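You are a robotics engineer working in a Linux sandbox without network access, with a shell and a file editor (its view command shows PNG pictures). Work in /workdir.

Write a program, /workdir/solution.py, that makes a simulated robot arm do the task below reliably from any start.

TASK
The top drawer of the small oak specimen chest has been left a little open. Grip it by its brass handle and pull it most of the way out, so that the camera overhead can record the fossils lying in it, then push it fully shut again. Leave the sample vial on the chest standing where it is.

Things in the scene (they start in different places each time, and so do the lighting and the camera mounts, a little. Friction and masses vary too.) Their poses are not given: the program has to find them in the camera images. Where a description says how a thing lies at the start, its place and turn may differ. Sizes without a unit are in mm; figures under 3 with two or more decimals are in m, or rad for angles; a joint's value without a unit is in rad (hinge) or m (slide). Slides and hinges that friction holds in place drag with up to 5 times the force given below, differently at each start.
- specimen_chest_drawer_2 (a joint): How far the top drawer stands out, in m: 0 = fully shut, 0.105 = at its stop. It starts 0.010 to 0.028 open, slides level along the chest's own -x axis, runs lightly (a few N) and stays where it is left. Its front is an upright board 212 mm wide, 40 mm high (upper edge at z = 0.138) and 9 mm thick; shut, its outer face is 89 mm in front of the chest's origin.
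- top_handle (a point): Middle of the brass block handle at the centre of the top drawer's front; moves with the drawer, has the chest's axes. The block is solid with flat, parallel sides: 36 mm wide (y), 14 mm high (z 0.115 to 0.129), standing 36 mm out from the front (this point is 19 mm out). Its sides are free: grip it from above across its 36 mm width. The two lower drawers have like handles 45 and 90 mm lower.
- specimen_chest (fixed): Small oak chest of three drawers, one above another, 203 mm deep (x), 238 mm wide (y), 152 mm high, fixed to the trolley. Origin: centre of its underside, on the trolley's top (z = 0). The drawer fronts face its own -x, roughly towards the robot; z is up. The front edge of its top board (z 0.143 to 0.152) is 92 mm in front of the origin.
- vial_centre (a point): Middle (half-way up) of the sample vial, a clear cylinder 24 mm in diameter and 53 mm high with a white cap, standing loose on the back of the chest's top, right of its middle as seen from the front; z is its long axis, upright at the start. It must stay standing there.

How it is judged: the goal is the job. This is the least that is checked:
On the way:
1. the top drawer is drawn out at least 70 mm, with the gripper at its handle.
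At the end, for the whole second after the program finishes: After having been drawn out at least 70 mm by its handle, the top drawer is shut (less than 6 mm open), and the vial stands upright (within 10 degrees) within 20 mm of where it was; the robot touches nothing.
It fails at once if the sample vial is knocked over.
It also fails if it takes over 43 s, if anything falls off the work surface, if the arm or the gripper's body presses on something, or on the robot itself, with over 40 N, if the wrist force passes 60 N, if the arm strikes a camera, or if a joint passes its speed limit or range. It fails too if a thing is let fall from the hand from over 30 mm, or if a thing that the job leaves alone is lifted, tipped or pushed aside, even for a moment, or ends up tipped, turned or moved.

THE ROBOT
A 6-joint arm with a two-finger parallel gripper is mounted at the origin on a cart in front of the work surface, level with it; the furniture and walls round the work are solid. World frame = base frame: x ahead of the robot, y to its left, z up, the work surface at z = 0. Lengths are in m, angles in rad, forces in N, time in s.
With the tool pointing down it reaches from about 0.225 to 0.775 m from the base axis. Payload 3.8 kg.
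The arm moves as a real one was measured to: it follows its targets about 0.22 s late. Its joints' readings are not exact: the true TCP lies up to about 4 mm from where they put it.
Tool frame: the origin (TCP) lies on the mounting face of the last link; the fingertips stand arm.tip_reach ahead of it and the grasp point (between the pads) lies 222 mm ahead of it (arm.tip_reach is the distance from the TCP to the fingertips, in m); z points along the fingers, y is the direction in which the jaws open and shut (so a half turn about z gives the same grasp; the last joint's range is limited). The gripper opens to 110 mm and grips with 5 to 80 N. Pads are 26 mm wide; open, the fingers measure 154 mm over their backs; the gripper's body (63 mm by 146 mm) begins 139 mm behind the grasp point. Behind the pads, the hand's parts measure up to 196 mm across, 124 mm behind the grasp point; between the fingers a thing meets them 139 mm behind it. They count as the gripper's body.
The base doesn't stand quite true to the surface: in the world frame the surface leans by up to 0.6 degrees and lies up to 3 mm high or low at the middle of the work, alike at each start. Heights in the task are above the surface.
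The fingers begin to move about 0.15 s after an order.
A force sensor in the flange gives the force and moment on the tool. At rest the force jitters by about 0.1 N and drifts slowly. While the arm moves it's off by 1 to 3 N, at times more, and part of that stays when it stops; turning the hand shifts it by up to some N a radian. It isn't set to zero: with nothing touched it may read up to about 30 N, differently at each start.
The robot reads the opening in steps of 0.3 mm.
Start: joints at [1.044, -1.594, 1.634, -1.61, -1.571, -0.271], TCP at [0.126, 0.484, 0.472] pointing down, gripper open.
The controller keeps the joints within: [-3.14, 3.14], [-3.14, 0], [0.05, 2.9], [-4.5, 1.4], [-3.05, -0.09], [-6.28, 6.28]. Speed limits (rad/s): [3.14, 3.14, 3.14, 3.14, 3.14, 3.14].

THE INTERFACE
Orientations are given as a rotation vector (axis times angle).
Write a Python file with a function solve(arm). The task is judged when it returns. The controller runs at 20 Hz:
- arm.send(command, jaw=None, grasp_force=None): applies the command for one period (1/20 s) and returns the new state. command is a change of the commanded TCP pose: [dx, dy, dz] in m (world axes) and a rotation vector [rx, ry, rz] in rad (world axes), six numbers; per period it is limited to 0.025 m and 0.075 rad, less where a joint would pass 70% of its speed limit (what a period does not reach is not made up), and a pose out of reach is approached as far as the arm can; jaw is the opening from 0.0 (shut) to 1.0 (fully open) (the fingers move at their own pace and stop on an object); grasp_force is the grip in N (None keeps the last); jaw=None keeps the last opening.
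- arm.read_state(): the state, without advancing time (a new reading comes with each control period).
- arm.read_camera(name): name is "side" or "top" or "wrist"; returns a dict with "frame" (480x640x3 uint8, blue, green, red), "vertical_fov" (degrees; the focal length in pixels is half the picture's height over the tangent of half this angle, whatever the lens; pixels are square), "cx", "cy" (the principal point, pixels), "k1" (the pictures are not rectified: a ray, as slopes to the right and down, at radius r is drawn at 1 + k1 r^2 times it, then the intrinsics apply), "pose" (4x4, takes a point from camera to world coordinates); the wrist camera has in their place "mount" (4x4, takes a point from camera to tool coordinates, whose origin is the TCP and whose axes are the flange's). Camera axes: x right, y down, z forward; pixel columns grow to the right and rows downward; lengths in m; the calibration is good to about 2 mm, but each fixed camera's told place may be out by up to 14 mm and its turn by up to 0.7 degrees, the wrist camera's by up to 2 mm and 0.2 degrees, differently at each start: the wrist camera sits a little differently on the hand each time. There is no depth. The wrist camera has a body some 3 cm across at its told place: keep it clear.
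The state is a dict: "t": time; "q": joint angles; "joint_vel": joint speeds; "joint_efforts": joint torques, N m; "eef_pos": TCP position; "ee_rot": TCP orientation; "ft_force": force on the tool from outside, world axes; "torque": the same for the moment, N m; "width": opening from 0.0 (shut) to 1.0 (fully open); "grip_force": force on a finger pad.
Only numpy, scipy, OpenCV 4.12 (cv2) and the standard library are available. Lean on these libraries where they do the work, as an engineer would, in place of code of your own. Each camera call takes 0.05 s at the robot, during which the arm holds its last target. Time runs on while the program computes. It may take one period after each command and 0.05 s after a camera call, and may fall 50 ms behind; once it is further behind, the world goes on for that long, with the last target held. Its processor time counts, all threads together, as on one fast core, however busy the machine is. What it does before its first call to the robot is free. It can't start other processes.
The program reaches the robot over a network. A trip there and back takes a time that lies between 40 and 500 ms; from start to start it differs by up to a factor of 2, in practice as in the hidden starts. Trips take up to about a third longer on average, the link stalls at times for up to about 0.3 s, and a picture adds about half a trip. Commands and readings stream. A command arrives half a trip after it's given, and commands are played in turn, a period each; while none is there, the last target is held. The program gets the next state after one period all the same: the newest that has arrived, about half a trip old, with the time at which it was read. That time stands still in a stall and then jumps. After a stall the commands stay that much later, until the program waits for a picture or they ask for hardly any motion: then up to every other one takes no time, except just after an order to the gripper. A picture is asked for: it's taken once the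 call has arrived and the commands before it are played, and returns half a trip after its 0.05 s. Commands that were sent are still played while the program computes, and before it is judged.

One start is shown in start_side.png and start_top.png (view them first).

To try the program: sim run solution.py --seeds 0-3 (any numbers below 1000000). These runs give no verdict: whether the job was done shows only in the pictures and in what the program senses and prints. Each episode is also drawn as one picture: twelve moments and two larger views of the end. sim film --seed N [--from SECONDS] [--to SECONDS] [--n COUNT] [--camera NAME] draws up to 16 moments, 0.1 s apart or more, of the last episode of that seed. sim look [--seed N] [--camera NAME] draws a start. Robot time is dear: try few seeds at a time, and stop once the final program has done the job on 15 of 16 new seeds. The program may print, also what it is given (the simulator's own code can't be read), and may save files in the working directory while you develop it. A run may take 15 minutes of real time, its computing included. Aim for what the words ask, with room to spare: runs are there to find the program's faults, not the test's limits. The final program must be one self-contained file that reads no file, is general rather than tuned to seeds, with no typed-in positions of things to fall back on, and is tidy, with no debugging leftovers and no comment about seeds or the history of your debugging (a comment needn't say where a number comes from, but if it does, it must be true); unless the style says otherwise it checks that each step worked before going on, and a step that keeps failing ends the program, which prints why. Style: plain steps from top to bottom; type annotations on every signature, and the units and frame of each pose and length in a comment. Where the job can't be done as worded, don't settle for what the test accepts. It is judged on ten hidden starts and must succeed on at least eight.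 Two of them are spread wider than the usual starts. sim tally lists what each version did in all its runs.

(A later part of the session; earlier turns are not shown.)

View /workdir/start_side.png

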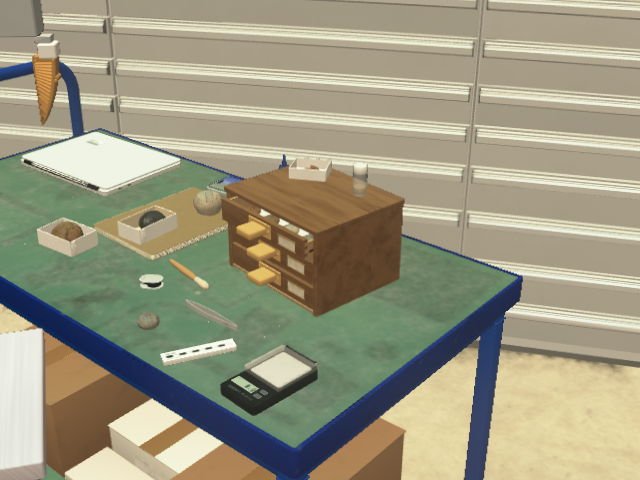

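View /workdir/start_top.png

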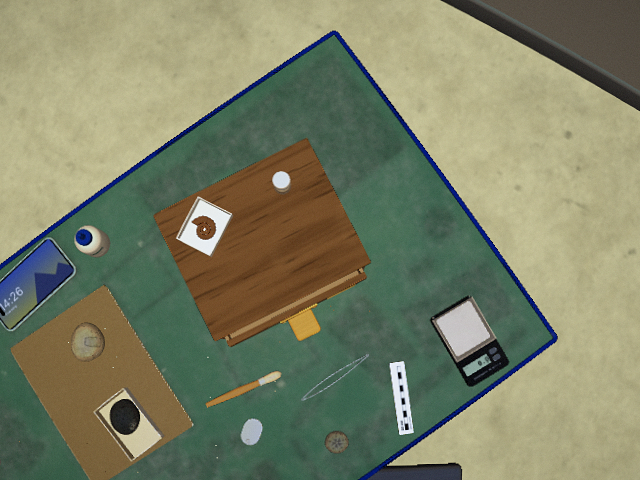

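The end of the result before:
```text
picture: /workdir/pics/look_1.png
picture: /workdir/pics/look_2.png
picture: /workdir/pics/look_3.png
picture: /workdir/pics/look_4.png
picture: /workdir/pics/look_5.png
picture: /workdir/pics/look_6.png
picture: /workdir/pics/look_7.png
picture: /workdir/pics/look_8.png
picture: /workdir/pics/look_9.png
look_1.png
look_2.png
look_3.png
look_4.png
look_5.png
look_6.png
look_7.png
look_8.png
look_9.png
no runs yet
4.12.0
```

```bash
cd /workdir; python3 -c "
import cv2,numpy as np
I=[cv2.imread(f'pics/look_{i}.png') for i in range(1,10)]
print([i.shape for i in I])
cv2.imwrite('m.png',np.vstack([np.hstack(I[k:k+3]) for k in (0,3,6)]))"
```

View /workdir/m.png

```text
[(480, 640, 3), (480, 640, 3), (480, 640, 3), (480, 640, 3), (480, 640, 3), (480, 640, 3), (480, 640, 3), (480, 640, 3), (480, 640, 3)]
```

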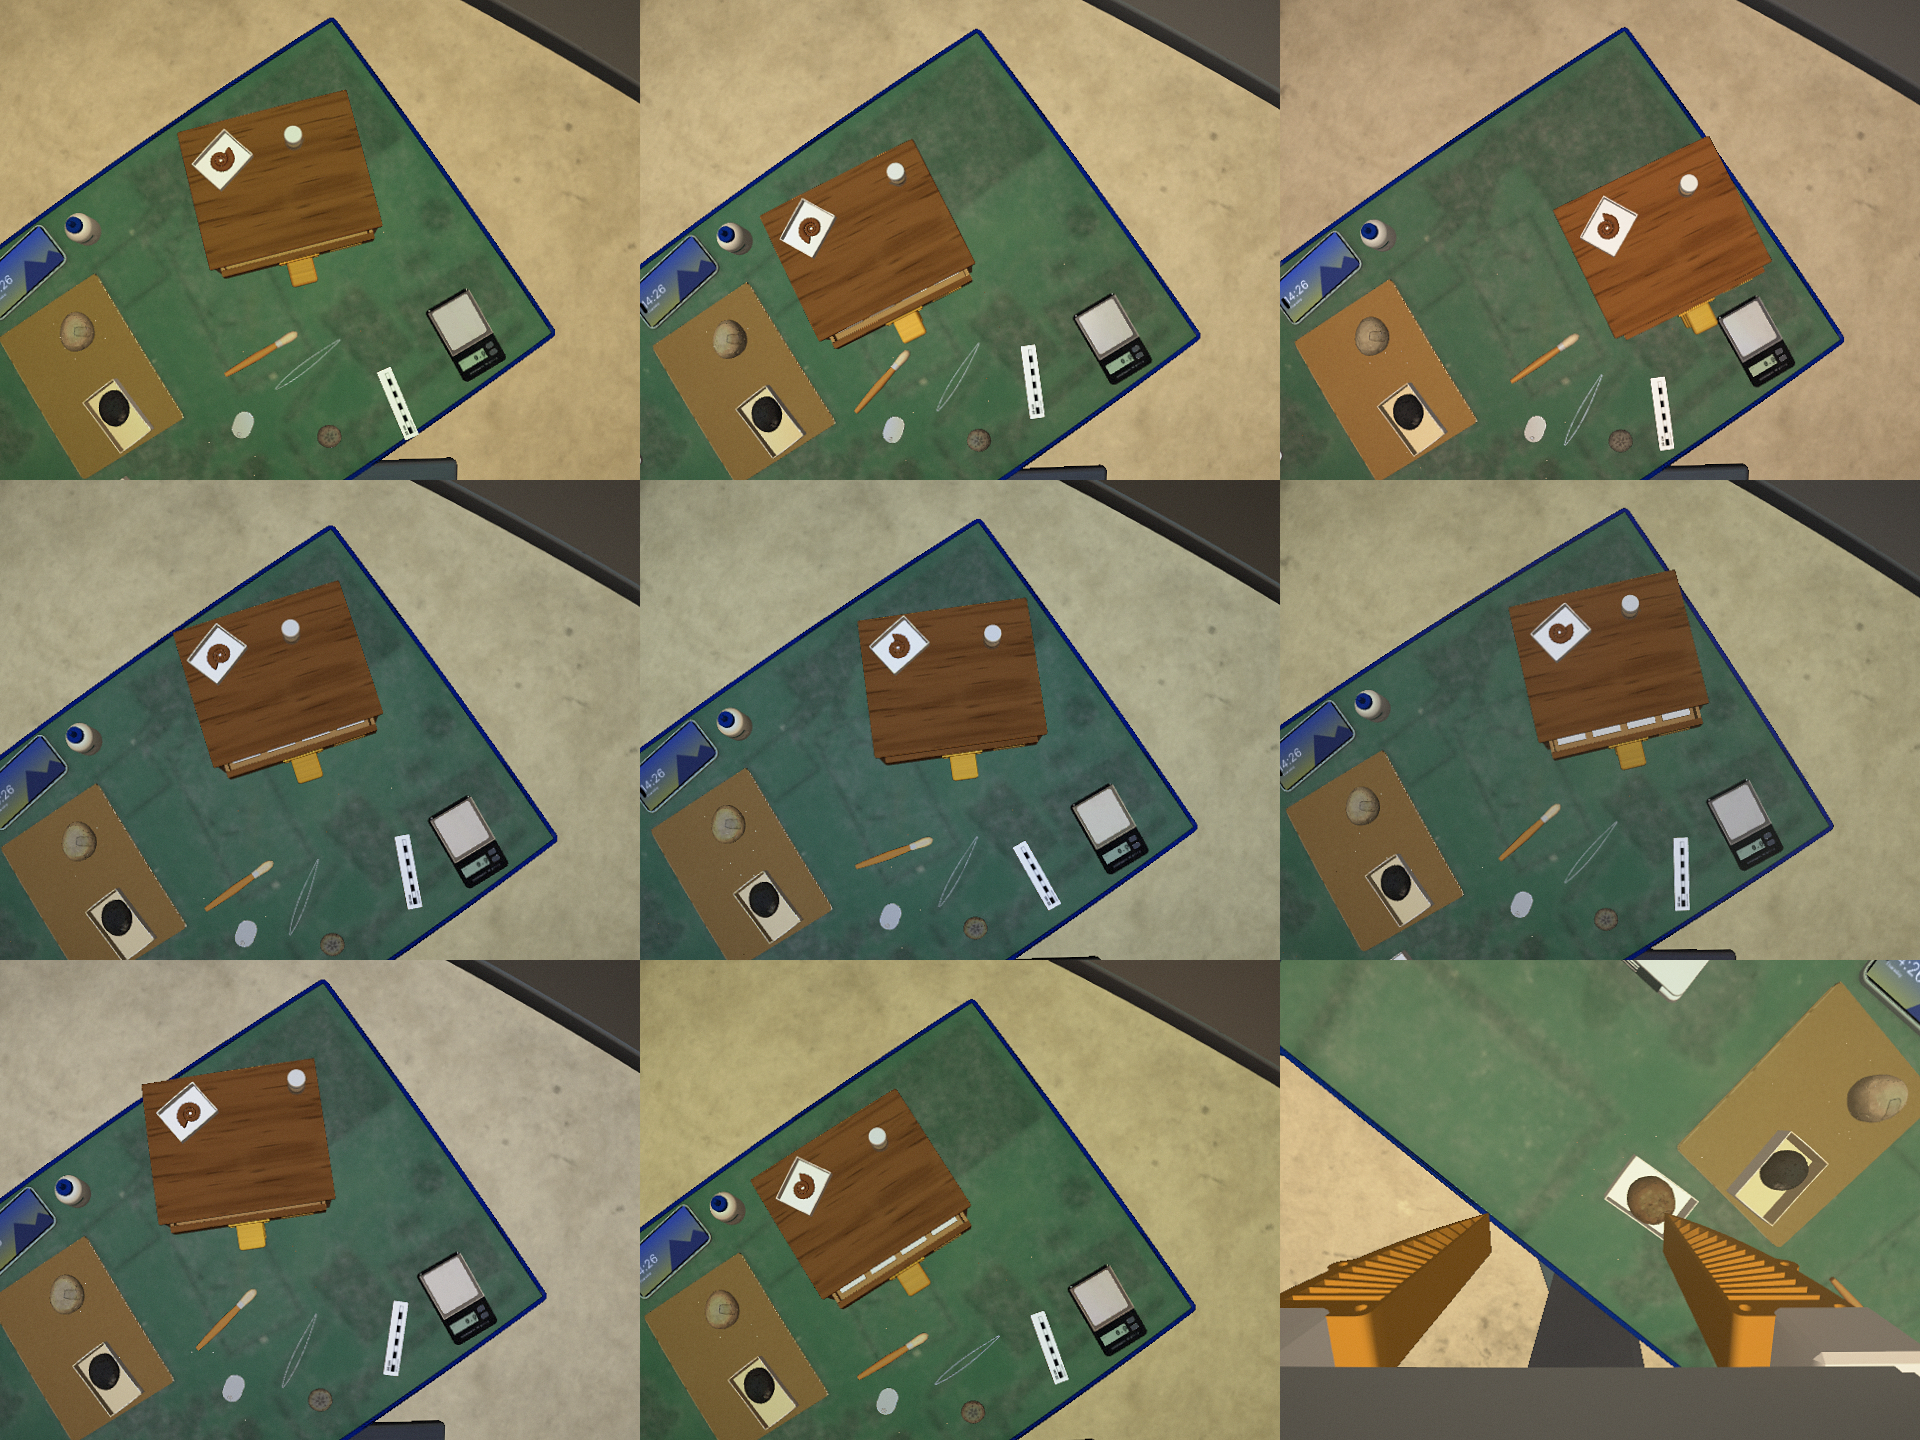

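```bash
cd /workdir; mkdir -p d; cat > probe.py <<'E'
import numpy as np, pickle
def solve(arm):
    np.set_printoptions(precision=4,suppress=True)
    print(arm.tip_reach, arm.read_state(), [a for a in dir(arm) if not a.startswith('_')])
    D={}
    for n in ('top','side','wrist'):
        c=arm.read_camera(n); D[n]=c
        print(n,{k:v for k,v in c.items() if k!='frame'}, arm.read_state()['t'])
    pickle.dump(D,open('d/probe.pkl','wb'))
E
sim run probe.py --seeds 1; ls d
```

```text
seed 1: ran (1.93 s)
  peaks (forces smoothed over 0.04 s; joint_speed as a share of its limit): {'wrist_N': 0.02, 'joint_speed': 0.0}
  printed:
    0.2413 {'t': 0.0, 'q': array([ 1.0437, -1.5943,  1.6338, -1.6103, -1.5708, -0.2713]), 'joint_vel': array([-0.0004,  0.    , -0.0015,  0.0005,  0.0012,  0.0016]), 'joint_efforts': array([ -0.2137, -23.405 , -24.5574,  -2.8621,   0.012 ,   0.0352]), 'eef_pos': array([0.1265, 0.4837, 0.4724]), 'ee_rot': array([-1.9199,  2.4866, -0.    ]), 'ft_force': array([ 0.703 , -5.3646, -2.319 ]), 'torque': array([ 0.0151, -0.0173,  0.061 ]), 'grip_force': 0.0, 'width': 0.9993122171945701} ['IKError', 'read_camera', 'read_state', 'send', 'tip_reach']
    top {'vertical_fov': 27.789347915768165, 'cx': 324.7326071566, 'cy': 261.26485963415695, 'k1': -0.4005184213019149, 'pose': array([[-0.019 , -0.9976,  0.0673,  0.4619],
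           [-0.9998,  0.0192,  0.0023,  0.1361],
           [-0.0036, -0.0672, -0.9977,  1.4269],
           [ 0.    ,  0.    ,  0.    ,  1.    ]])} 0.1667
    side {'vertical_fov': 31.722350387724326, 'cx': 317.2971355949358, 'cy': 234.02611051731645, 'k1': -0.07249508194172487, 'pose': array([[ 0.9632, -0.1422,  0.2283,  0.2748],
           [-0.268 , -0.4381,  0.858 , -1.0167],
           [-0.022 , -0.8876, -0.4601,  0.7073],
           [ 0.    ,  0.    ,  0.    ,  1.    ]])} 0.35
    wrist {'vertical_fov': 67.040324973173, 'cx': 320.1417522301954, 'cy': 237.4193717137191, 'k1': -0.009598064639722844, 'mount': array([[-0.0017,  0.9779,  0.2091, -0.0676],
           [-1.    , -0.0016, -0.0002, -0.014 ],
           [ 0.0001, -0.2091,  0.9779,  0.02  ],
           [ 0.    ,  0.    ,  0.    ,  1.    ]])} 0.5417
1 run
probe.pkl
```

```bash
cd /workdir; python3 -c "
import cv2,numpy as np
m=cv2.imread('m.png'); m[960:,1280:]=cv2.imread('start_top.png')
h=cv2.cvtColor(cv2.blur(m,(5,5)),cv2.COLOR_BGR2HSV)
P={'handle':[(302,272),(908,325),(1700,318),(308,768),(964,767),(1631,755),(251,1235),(913,1279),(1585,1285)],
'wood':[(290,200),(880,250),(1670,250),(290,690),(960,700),(1620,670),(250,1160),(870,1200),(1560,1210)],
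'cork':[(60,380),(700,380),(1340,380),(60,880),(700,870),(1340,850),(50,1340),(700,1360),(1340,1350)],
'floor':[(200,50),(840,50),(1750,100),(200,530),(840,530),(1750,580),(150,1020),(840,1010),(1480,1010)],
'green':[(420,250),(1060,250),(1500,300),(420,750),(1060,750),(1550,780),(420,1220),(1060,1220),(1700,1220)]}
for k,v in P.items(): print(k,[tuple(int(a) for a in h[y,x]) for x,y in v])
h=cv2.cvtColor(m,cv2.COLOR_BGR2HSV)
cv2.imwrite('m2.png',h[...,1])"
```

View /workdir/m2.png

```text
handle [(21, 186, 184), (21, 176, 223), (21, 178, 211), (21, 179, 175), (22, 172, 191), (21, 170, 156), (22, 176, 201), (21, 171, 177), (20, 167, 197)]
wood [(16, 187, 108), (15, 178, 116), (13, 187, 132), (14, 171, 94), (14, 162, 96), (14, 165, 96), (14, 175, 96), (15, 175, 108), (14, 168, 103)]
cork [(21, 157, 127), (19, 144, 133), (16, 161, 150), (18, 132, 110), (19, 122, 111), (18, 134, 112), (17, 135, 117), (20, 142, 117), (18, 126, 125)]
floor [(20, 96, 181), (21, 83, 196), (17, 86, 184), (25, 54, 165), (28, 48, 159), (25, 65, 166), (21, 46, 168), (24, 87, 172), (27, 62, 180)]
green [(58, 82, 100), (56, 71, 111), (49, 58, 109), (77, 78, 95), (83, 72, 88), (72, 72, 95), (75, 76, 87), (65, 83, 102), (72, 74, 103)]
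```

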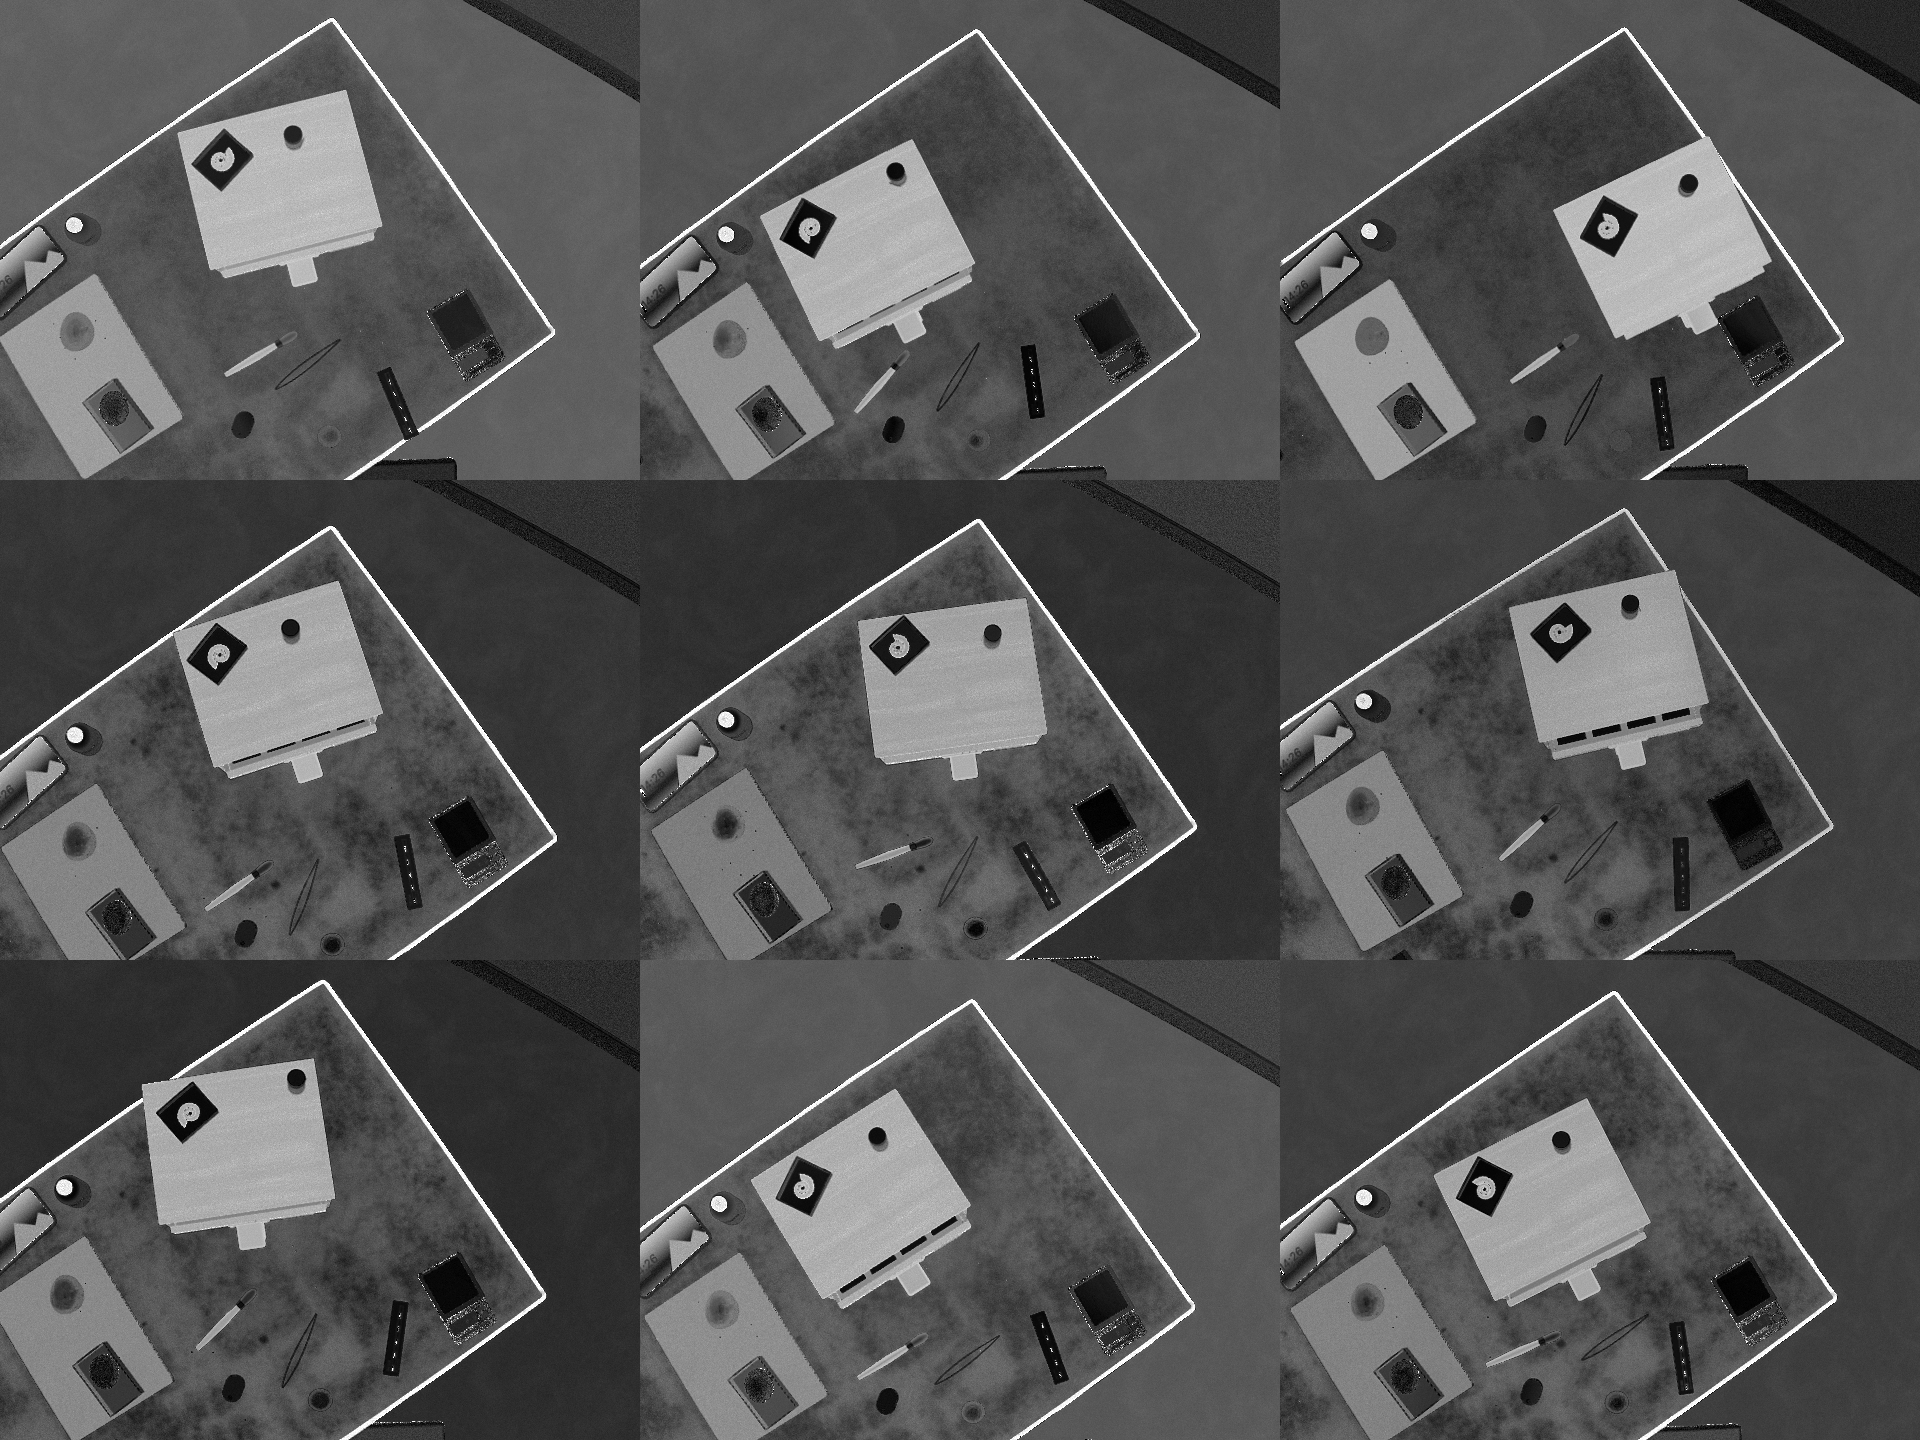

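```bash
cd /workdir; cat > lib0.py <<'E'
import numpy as np, cv2, pickle
from scipy.spatial.transform import Rotation
def project(cam,pts):
    T=cam['pose']; p=(pts-T[:3,3])@T[:3,:3]; s=p[...,:2]/p[...,2:]
    f=240/np.tan(np.radians(cam['vertical_fov'])/2)
    return f*s*(1+cam['k1']*(s**2).sum(-1,keepdims=True))+[cam['cx'],cam['cy']]
def sample(cam,img,pts):
    return cv2.remap(img,project(cam,pts).astype(np.float32),None,cv2.INTER_LINEAR)
def coarse(cam):
    h,s,v=cv2.split(cv2.cvtColor(cv2.blur(cam['frame'],(3,3)),cv2.COLOR_BGR2HSV).astype(np.float32))
    warm=((h>4)&(h<30))*np.clip((s-105)/40,0,1)
    img=np.dstack([warm,warm*v/255]).astype(np.float32)
    c=0.004; g=np.arange(-110,111)*c
    T=cam['pose']; mid=T[:3,3]+T[:3,2]*(0.152-T[2,3])/T[2,2]
    X,Y=np.meshgrid(g,g,indexing='ij'); G=np.dstack([X,Y,0*X])
    t=np.arange(-42,43)*c; x,y=np.meshgrid(t,t,indexing='ij')
    def box(x0,x1,hw): return (x>x0)&(x<x1)&(abs(y)<hw)
    def con(a,b): b=b&~a; return (a/a.sum()-b/b.sum()).astype(np.float32)
    body=box(-.106,.092,.113)
    k1=con(body&~box(-.09,.076,.097),box(-.122,.108,.129)&~body); k2=con(box(-.142,-.112,.018),box(-.165,-.112,.04))
    R=[]
    for yaw in np.radians(np.arange(-70,91,2)):
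        P=mid+G@Rotation.from_euler('z',yaw).as_matrix().T
        o=sample(cam,img,P)
        sc=cv2.filter2D(o[...,0],-1,k1)+cv2.filter2D(o[...,1],-1,k2)
        i=np.unravel_index(sc.argmax(),sc.shape); R.append((sc[i],*P[i][:2],yaw))
    R=np.array(R); b=R[R[:,0].argmax()]
    return b, R[abs(R[:,3]-b[3])>.4,0].max()
E
python3 -c "
from lib0 import *
import time
c=pickle.load(open('d/probe.pkl','rb'))['top']
for i in range(1,9):
    c['frame']=cv2.imread(f'pics/look_{i}.png'); t=time.process_time(); print(coarse(c),time.process_time()-t)
"
cat lib0.py > probe.py; cat >> probe.py <<'E'
def solve(arm):
    np.set_printoptions(precision=4,suppress=True)
    s=arm.read_state(); pos=s['eef_pos'].copy(); rot=Rotation.from_rotvec(s['ee_rot'])
    top=arm.read_camera('top'); (sc,x,y,yaw),_=coarse(top); D={'top':top,'c':(x,y,yaw),'w':[],'t':[]}
    C=Rotation.from_euler('z',yaw); O=np.array([x,y,0])
    for gp,tilt in [((-.16,0,.25),20),((-.15,0,.19),20),((-.16,0,.25),0),((-.13,0,.19),0),((-.10,0.04,.25),20),((-.21,0,.16),20)]:
        r=C*Rotation.from_euler('y',180-tilt,degrees=True)
        p=O+C.apply(gp)-r.apply([0,0,.222]); dr=(r*rot.inv()).as_rotvec(); dp=p-pos
        n=int(max(np.linalg.norm(dp)/.011,np.linalg.norm(dr)/.03,12))
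        u=np.diff((1-np.cos(np.linspace(0,np.pi,n+1)))/2)
        for k in u: s=arm.send(np.r_[dp,dr]*k)
        pos,rot=p,r
        E=[]
        for k in range(20): s=arm.send(np.zeros(6)); E.append(round(1e3*float(np.linalg.norm(s['eef_pos']-pos)),1))
        w=arm.read_camera('wrist'); s=arm.read_state()
        T=np.eye(4); T[:3,:3]=Rotation.from_rotvec(s['ee_rot']).as_matrix(); T[:3,3]=s['eef_pos']; w['pose']=T@w['mount']; D['w'].append(w)
        print(s['t'],E,s['q'],s['ft_force'])
    D['t']=arm.read_camera('top')
    pickle.dump(D,open(f'd/p_{x:.3f}.pkl','wb'))
E
sim run probe.py --seeds 2-3; ls d
```

```text
(array([1.33734322, 0.66048472, 0.20014699, 0.2443461 ]), np.float64(0.7322266697883606)) 1.28255502
(array([1.45943391, 0.57781765, 0.26939697, 0.45378561]), np.float64(0.8081291317939758)) 1.2633510819999998
(array([1.58231986, 0.58572961, 0.06398834, 0.41887902]), np.float64(0.7914725542068481)) 1.144229217
(array([1.14379096, 0.63521532, 0.19742332, 0.27925268]), np.float64(0.6945657134056091)) 0.916761223
(array([1.4895072 , 0.63856934, 0.156672  , 0.10471976]), np.float64(0.7175184488296509)) 1.0090837959999996
(array([1.02172565, 0.65154584, 0.13250224, 0.20943951]), np.float64(0.6062729358673096)) 1.100821378
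(array([1.34117711, 0.65678548, 0.25538348, 0.13962634]), np.float64(0.7813235521316528)) 1.2633680359999993
(array([1.11597657, 0.57972243, 0.27689594, 0.55850536]), np.float64(0.7052233219146729)) 1.332729703
seed 2: ran (14.74 s, 0.64 s of it while the program computed)
  peaks (forces smoothed over 0.04 s; joint_speed as a share of its limit): {'wrist_N': 1.59, 'joint_speed': 0.4}
  printed:
    3.9583 [28.8, 21.3, 15.2, 11.1, 7.0, 4.6, 3.7, 2.2, 1.3, 0.8, 0.5, 0.3, 0.2, 0.1, 0.1, 0.1, 0.0, 0.0, 0.0, 0.0] [ 0.0427 -1.8548  1.9828 -2.0208 -1.4337 -0.3888] [-1.9068 -3.5705 -7.6969]
    5.8 [26.2, 21.0, 18.1, 12.9, 12.9, 12.9, 3.9, 2.0, 1.3, 1.0, 0.5, 0.3, 0.2, 0.1, 0.1, 0.1, 0.0, 0.0, 0.0, 0.0] [ 0.0534 -1.7934  2.0958 -2.1965 -1.4371 -0.3786] [-2.1953 -3.5726 -7.4591]
    7.6167 [42.5, 32.2, 23.2, 16.0, 10.7, 7.1, 4.6, 3.0, 1.9, 1.3, 0.9, 0.6, 0.3, 0.2, 0.1, 0.1, 0.1, 0.1, 0.0, 0.0] [ 0.1357 -1.5982  1.6386 -1.6112 -1.5708 -0.3181] [-2.0263 -3.252  -7.9851]
    9.4667 [31.2, 23.1, 18.9, 11.9, 8.1, 5.0, 4.0, 2.2, 1.4, 1.0, 0.6, 0.4, 0.2, 0.2, 0.1, 0.1, 0.0, 0.0, 0.0, 0.0] [ 0.1541 -1.5087  1.7017 -1.7638 -1.5708 -0.2997] [-1.6726 -3.4946 -7.6381]
    11.2833 [45.9, 35.0, 25.8, 18.7, 13.0, 10.0, 7.1, 5.0, 2.8, 1.5, 1.0, 0.6, 0.5, 0.3, 0.2, 0.1, 0.1, 0.0, 0.0, 0.0] [ 0.1883 -1.6966  1.8637 -2.0757 -1.481  -0.2501] [-1.8452 -3.7172 -8.1929]
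    13.175 [58.3, 46.5, 30.2, 22.2, 17.1, 10.6, 7.0, 4.9, 2.7, 1.9, 1.3, 0.8, 0.5, 0.3, 0.2, 0.1, 0.1, 0.1, 0.0, 0.0] [-0.0208 -1.9445  2.2741 -2.2135 -1.4139 -0.4497] [-1.9981 -3.6317 -7.7169]
seed 3: ran (15.51 s, 0.52 s of it while the program computed)
  peaks (forces smoothed over 0.04 s; joint_speed as a share of its limit): {'wrist_N': 1.61, 'joint_speed': 0.37}
  printed:
    4.575 [24.7, 21.6, 16.0, 10.2, 6.5, 4.3, 3.0, 1.7, 1.1, 0.8, 0.5, 0.3, 0.2, 0.1, 0.1, 0.1, 0.0, 0.0, 0.0, 0.0] [-0.5379 -1.9345  2.0063 -1.8493 -1.2875 -0.9272] [ 2.6702 -0.9429  0.7228]
    6.4583 [31.3, 23.9, 18.9, 14.4, 9.3, 5.8, 3.8, 2.8, 1.9, 1.1, 0.7, 0.5, 0.4, 0.2, 0.1, 0.1, 0.1, 0.0, 0.0, 0.0] [-0.5143 -1.8844  2.1315 -2.0312 -1.2924 -0.9031] [ 3.3791 -1.5221  0.969 ]
    8.25 [46.8, 39.7, 31.4, 22.5, 13.6, 11.9, 11.9, 3.6, 2.9, 1.9, 1.1, 0.7, 0.4, 0.3, 0.2, 0.1, 0.1, 0.0, 0.0, 0.0] [-0.3246 -1.6942  1.7268 -1.6034 -1.5708 -0.7435] [ 3.4842 -1.5562 -0.3573]
    10.15 [31.7, 27.1, 21.6, 13.1, 10.2, 6.4, 4.2, 2.9, 2.4, 1.1, 0.7, 0.5, 0.3, 0.2, 0.1, 0.1, 0.0, 0.0, 0.0, 0.0] [-0.2809 -1.6103  1.8045 -1.765  -1.5708 -0.6998] [ 3.0472 -1.7311  0.3412]
    12.0 [35.1, 31.0, 19.7, 13.7, 9.2, 7.0, 4.9, 4.9, 1.8, 1.1, 0.7, 0.5, 0.3, 0.2, 0.1, 0.1, 0.0, 0.0, 0.0, 0.0] [-0.3366 -1.8376  1.9552 -1.9474 -1.3341 -0.7245] [ 2.8888 -1.7396  0.1292]
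    13.9083 [63.1, 46.8, 38.3, 27.3, 17.5, 11.6, 8.2, 6.6, 3.5, 2.0, 1.3, 0.9, 0.6, 0.4, 0.2, 0.1, 0.1, 0.1, 0.0, 0.0] [-0.6734 -2.0191  2.2769 -1.9947 -1.2623 -1.0664] [ 3.3158 -1.295   0.6462]
seed 2 drawn, picture: /workdir/pics/film_3_2.png
seed 3 drawn, picture: /workdir/pics/film_3_3.png
2 run
p_0.601.pkl
p_0.605.pkl
probe.pkl
```

```bash
cd /workdir; python3 -c "
from lib0 import *
A=pickle.load(open('d/p_0.601.pkl','rb'));B=pickle.load(open('d/p_0.605.pkl','rb'))
I=[w['frame'] for w in A['w'][:5]]+[A['t']['frame']]+[w['frame'] for w in B['w'][:5]]+[B['t']['frame']]
cv2.imwrite('m.png',np.vstack([np.hstack(I[k:k+3]) for k in (0,3,6,9)]))
print(A['top']['pose'],B['top']['pose'],A['c'],B['c'],A['w'][0]['mount'],B['w'][0]['mount'])"
```

View /workdir/m.png

View /workdir/pics/film_3_3.png

```text
[[-0.03066792 -0.99529258  0.09193564  0.45555226]
 [-0.99946609  0.03157307  0.00840692  0.12462787]
 [-0.01127003 -0.09162873 -0.99572946  1.46475864]
 [ 0.          0.          0.          1.        ]] [[-0.01217683 -0.99713316  0.07468057  0.46980926]
 [-0.99992226  0.01234329  0.0017677   0.12472461]
 [-0.00268444 -0.07465324 -0.99720594  1.45785766]
 [ 0.          0.          0.          1.        ]] (np.float64(0.6013186236843048), np.float64(0.2678508990505104), np.float64(0.4537856055185257)) (np.float64(0.605424752012295), np.float64(0.051928573545159507), np.float64(0.4188790204786391)) [[-1.65375699e-03  9.77890888e-01  2.09109243e-01 -6.76263948e-02]
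 [-9.99998624e-01 -1.64378677e-03 -2.21466086e-04 -1.39545774e-02]
 [ 1.27161341e-04 -2.09109322e-01  9.77892262e-01  2.00081189e-02]
 [ 0.00000000e+00  0.00000000e+00  0.00000000e+00  1.00000000e+00]] [[-1.65375699e-03  9.77890888e-01  2.09109243e-01 -6.76259647e-02]
 [-9.99998624e-01 -1.64378677e-03 -2.21466086e-04 -1.39521511e-02]
 [ 1.27161341e-04 -2.09109322e-01  9.77892262e-01  2.00087996e-02]
 [ 0.00000000e+00  0.00000000e+00  0.00000000e+00  1.00000000e+00]]
```

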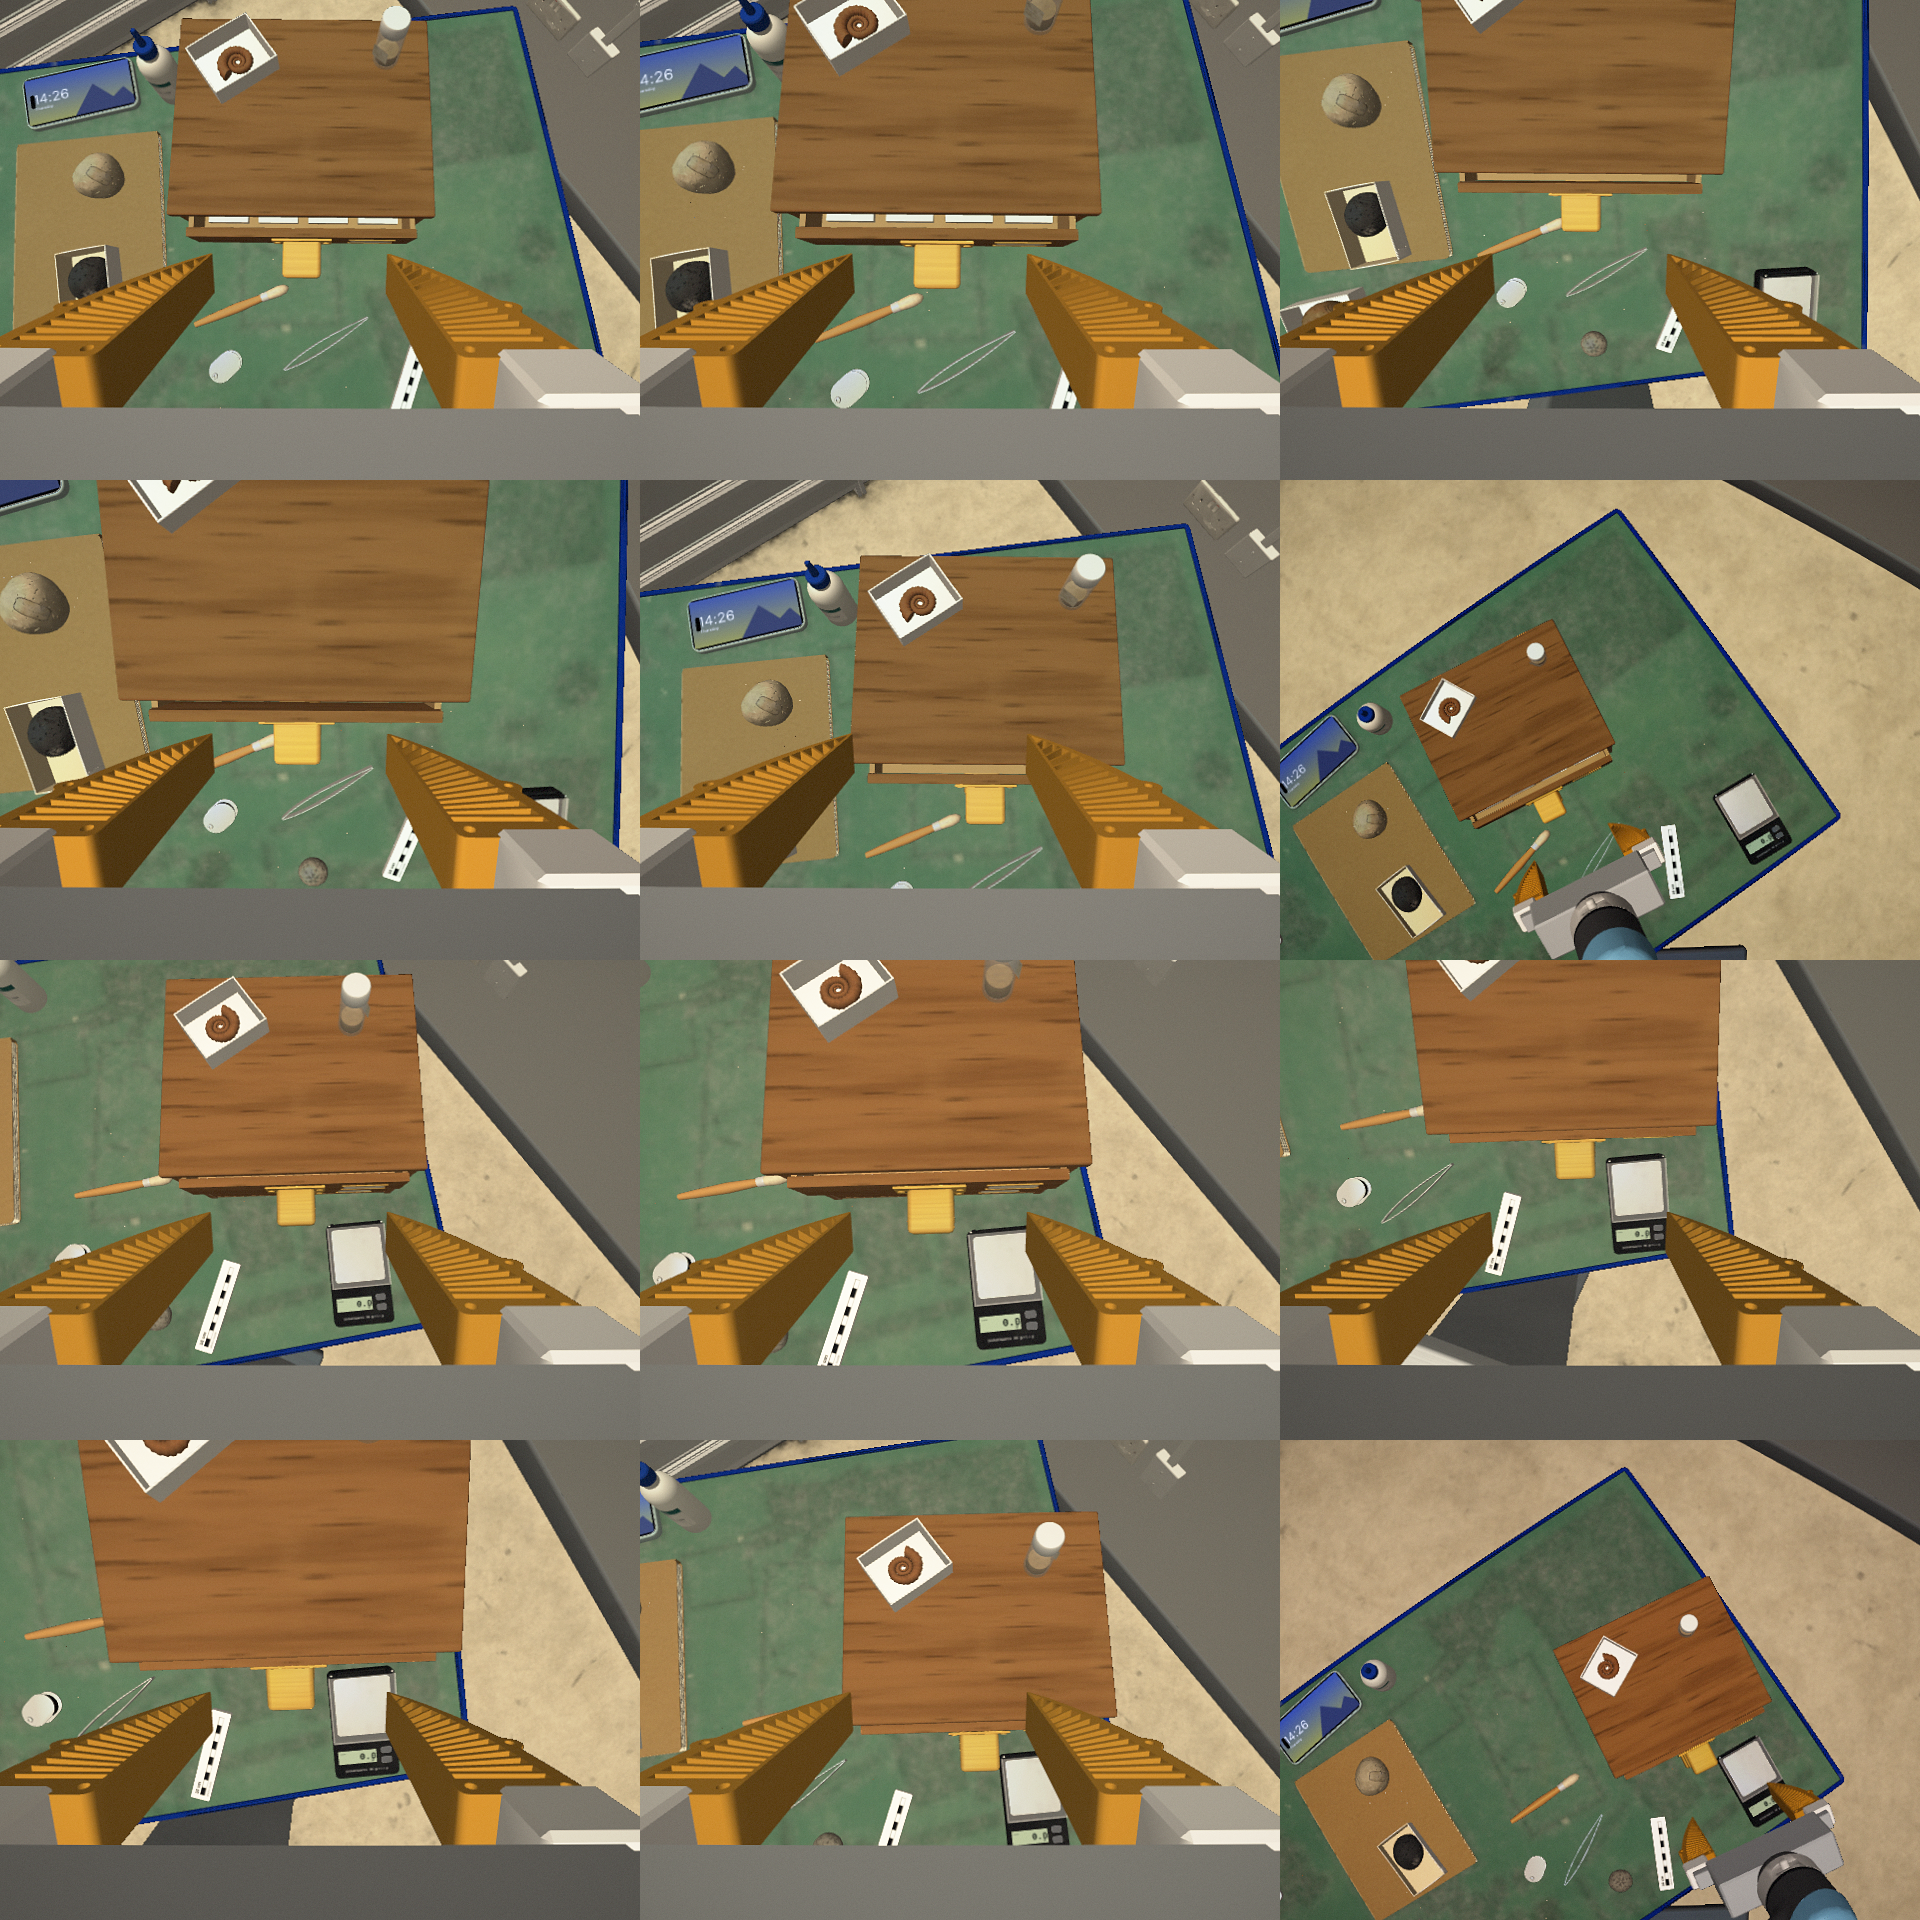

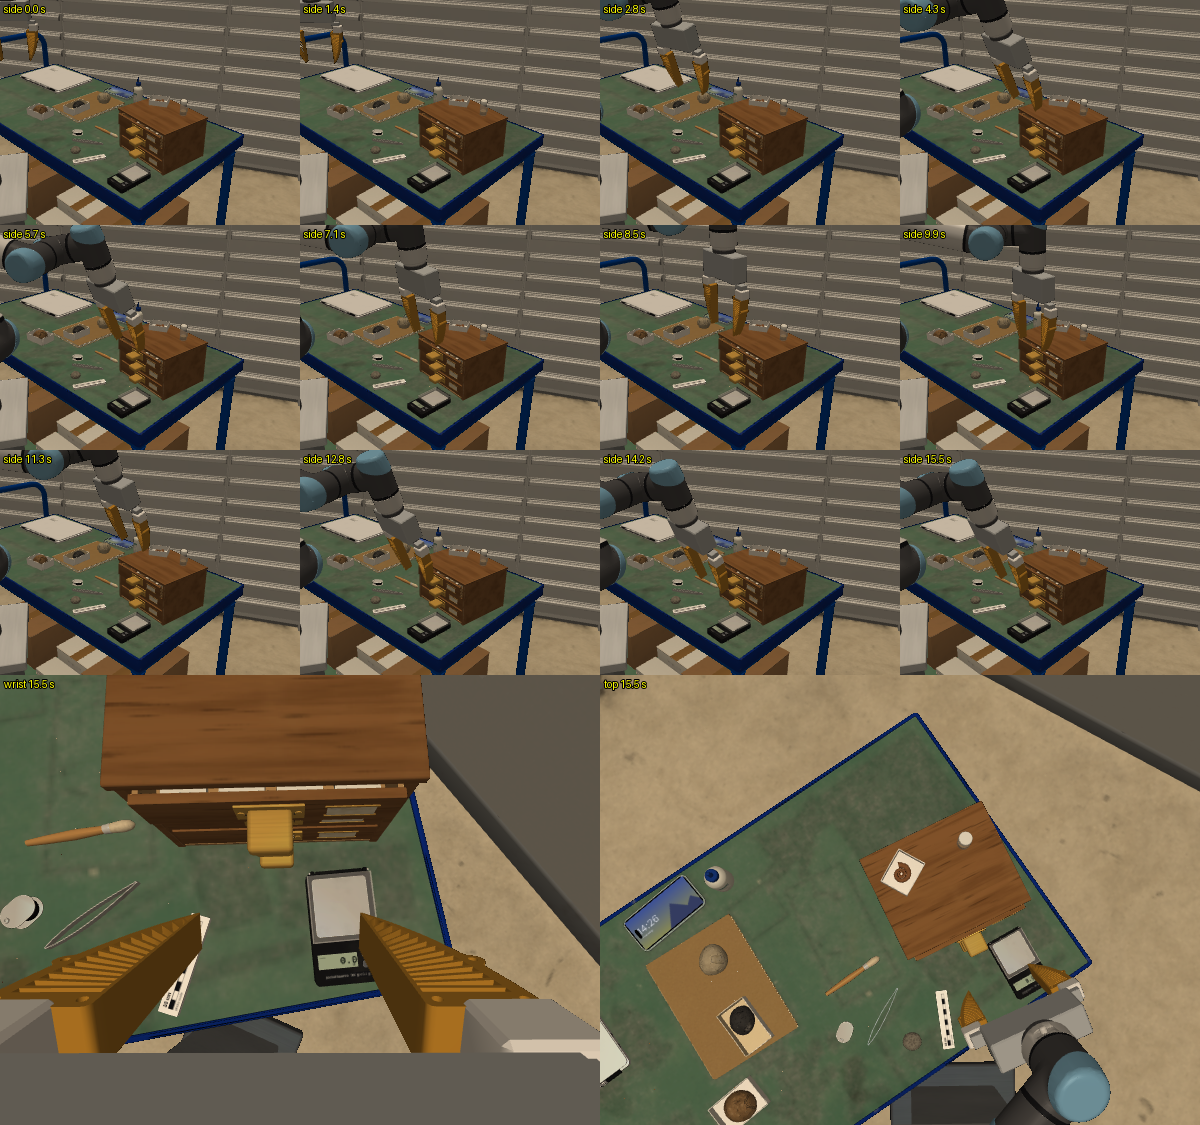

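```bash
cd /workdir; python3 -c "
from lib0 import *
A=pickle.load(open('d/p_0.601.pkl','rb'));B=pickle.load(open('d/p_0.605.pkl','rb'))
rows=[]
for D in A,B:
  x,y,yaw=D['c']; X,Y=np.meshgrid(.13-np.arange(800)*.0004,.16-np.arange(800)*.0004,indexing='ij')
  P=np.array([x,y,.152])+np.dstack([X,Y,0*X])@Rotation.from_euler('z',yaw).as_matrix().T
  rows.append(np.hstack([sample(w,w['frame'],P) for w in D['w'][:2]]))
cv2.imwrite('m.png',np.vstack(rows))"
```

View /workdir/m.png

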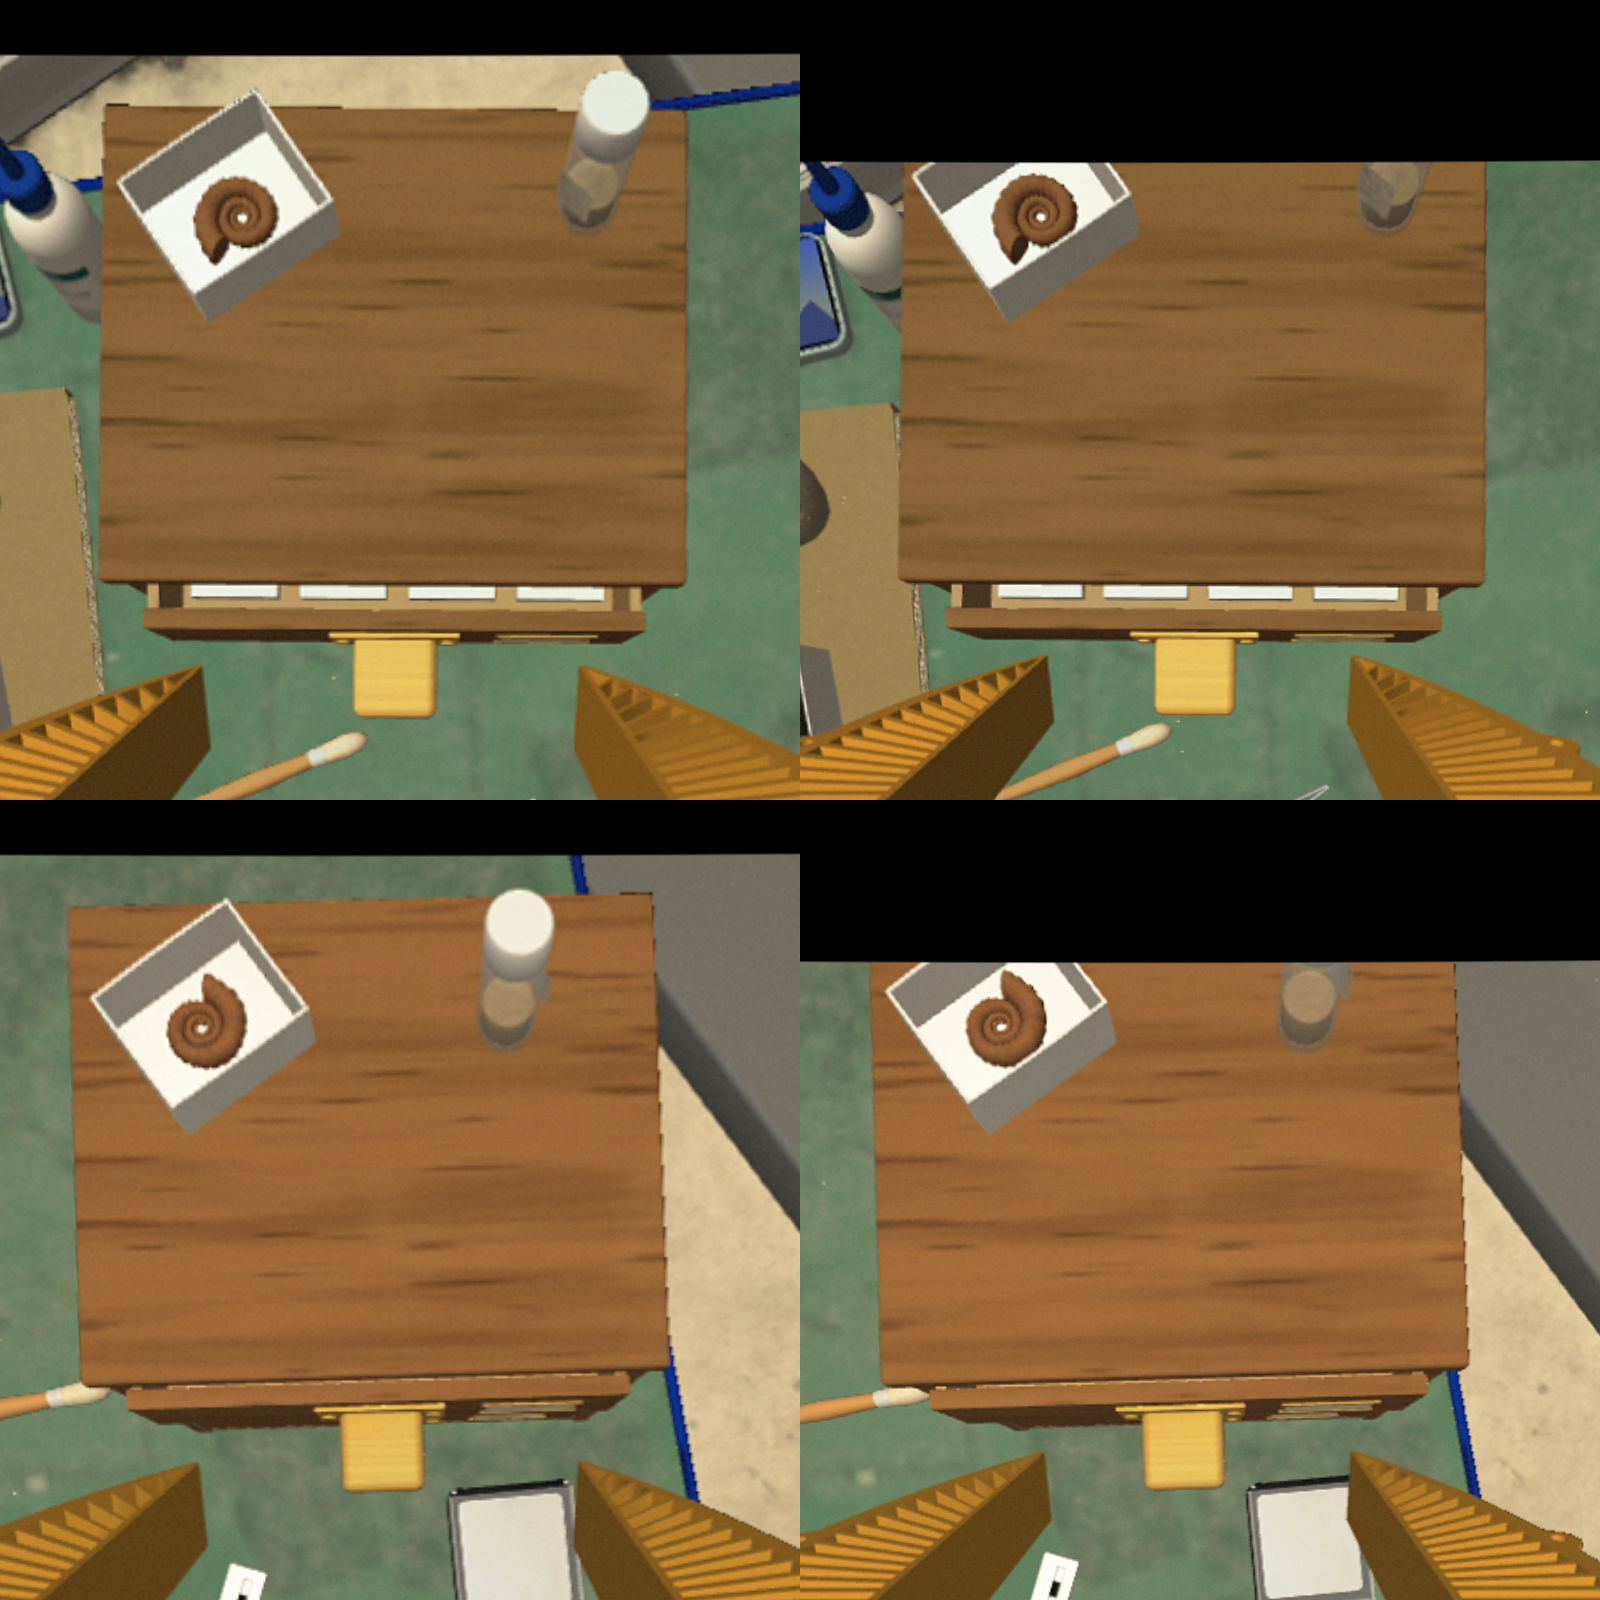

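```bash
cd /workdir; cat > fit.py <<'E'
from lib0 import *
from scipy.optimize import least_squares
from scipy.ndimage import gaussian_filter1d
np.set_printoptions(precision=4,suppress=True,linewidth=200)
def W(p,pts): return p[:3]+pts@Rotation.from_euler('z',p[3]).as_matrix().T
for f,off in (('d/p_0.601.pkl',(-.012,.003,-.004)),('d/p_0.605.pkl',(-.009,.013,.028))):
  D=pickle.load(open(f,'rb')); x,y,yaw=D['c']; p=np.array([x,y,0,yaw]); p[:3]=W(p,np.array([off[0],off[1],0])); p[3]+=off[2]
  p=np.r_[p,.117,.098]
  for rng in (.005,.002):
    obs=[]
    for k,w in enumerate(D['w']):
      for e,(a,b,n) in enumerate([((-.085,p[4]),(.09,p[4]),(0,1)),((-.085,-p[4]),(.09,-p[4]),(0,-1)),((p[5],-.11),(p[5],.11),(1,0)),((-.092,-.11),(-.092,.11),(-1,0))]):
        if e==3 and k in(2,3,4): continue
        s=np.arange(-rng,rng,.0001); L=np.linspace(a,b,50)[:,None]+s[:,None]*n; P=W(p,np.dstack([L,np.full(L.shape[:2],.152)]))
        I=sample(w,w['frame'].astype(np.float32),P); G=gaussian_filter1d(I,5,axis=1,order=1)
        g=np.linalg.norm(G,axis=2) if e<3 else -G.sum(2)
        for i in range(50):
          if I[i].sum(1).min()>0: obs.append((k,e,*w['pose'][:3,3],*P[i,g[i].argmax()]))
    o=np.array(obs)
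    def res(p):
      c=o[:,2:5];d=o[:,5:8]-c; q=c+d*((p[2]+.152-c[:,2])/d[:,2])[:,None]; q=(q-p[:3])@Rotation.from_euler('z',p[3]).as_matrix()
      return np.choose(o[:,1].astype(int),[q[:,1]-p[4],-q[:,1]-p[4],q[:,0]-p[5],-q[:,0]-.092])
    p=least_squares(res,p,loss='cauchy',f_scale=.0005).x
  print(p); r=res(p)
  for k in range(6): print([round(1e3*float(np.median(r[(o[:,0]==k)&(o[:,1]==e)])),2) if ((o[:,0]==k)&(o[:,1]==e)).any() else None for e in range(4)],end=' ');\
  w=D['w'][k]; xs=-np.arange(.085,.17,.0002); X,Y=np.meshgrid(xs,np.linspace(-.01,.01,11)); I=sample(w,w['frame'].astype(np.float32),W(p,np.dstack([X,Y,0*X+.129]))).mean(0); g=gaussian_filter1d((I[:,2]+I[:,1])/2-I[:,0],3,order=1); print(xs[g.argmax()],xs[g.argmin()])
E
python3 fit.py
```

```text
[ 0.5911  0.2661 -0.0025  0.4467  0.1184  0.0999]
[-0.22, -0.16, -0.81, -0.12] -0.10960000000000071 -0.14600000000000174
[-0.05, -0.45, None, -0.12] -0.1094000000000007 -0.14580000000000176
[0.78, 0.2, None, None] -0.11120000000000076 -0.14620000000000177
[0.9, 0.4, None, None] -0.1126000000000008 -0.14600000000000174
[-0.62, 0.3, 0.29, None] -0.11060000000000074 -0.14540000000000175
[0.3, -0.79, None, 0.15] -0.10800000000000066 -0.11020000000000073
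[ 0.593   0.0607 -0.0012  0.4485  0.1182  0.0995]
[-0.09, -0.25, -0.6, 0.02] -0.10020000000000044 -0.1370000000000015
[-0.19, -0.29, None, -0.08] -0.10000000000000044 -0.1366000000000015
[0.52, 0.21, None, None] -0.10160000000000048 -0.13640000000000146
[0.21, 0.6, None, None] -0.1022000000000005 -0.13600000000000145
[-0.78, 0.2, 0.28, None] -0.10100000000000046 -0.1362000000000015
[0.36, -0.71, None, 0.14] -0.09840000000000039 -0.10060000000000045
```

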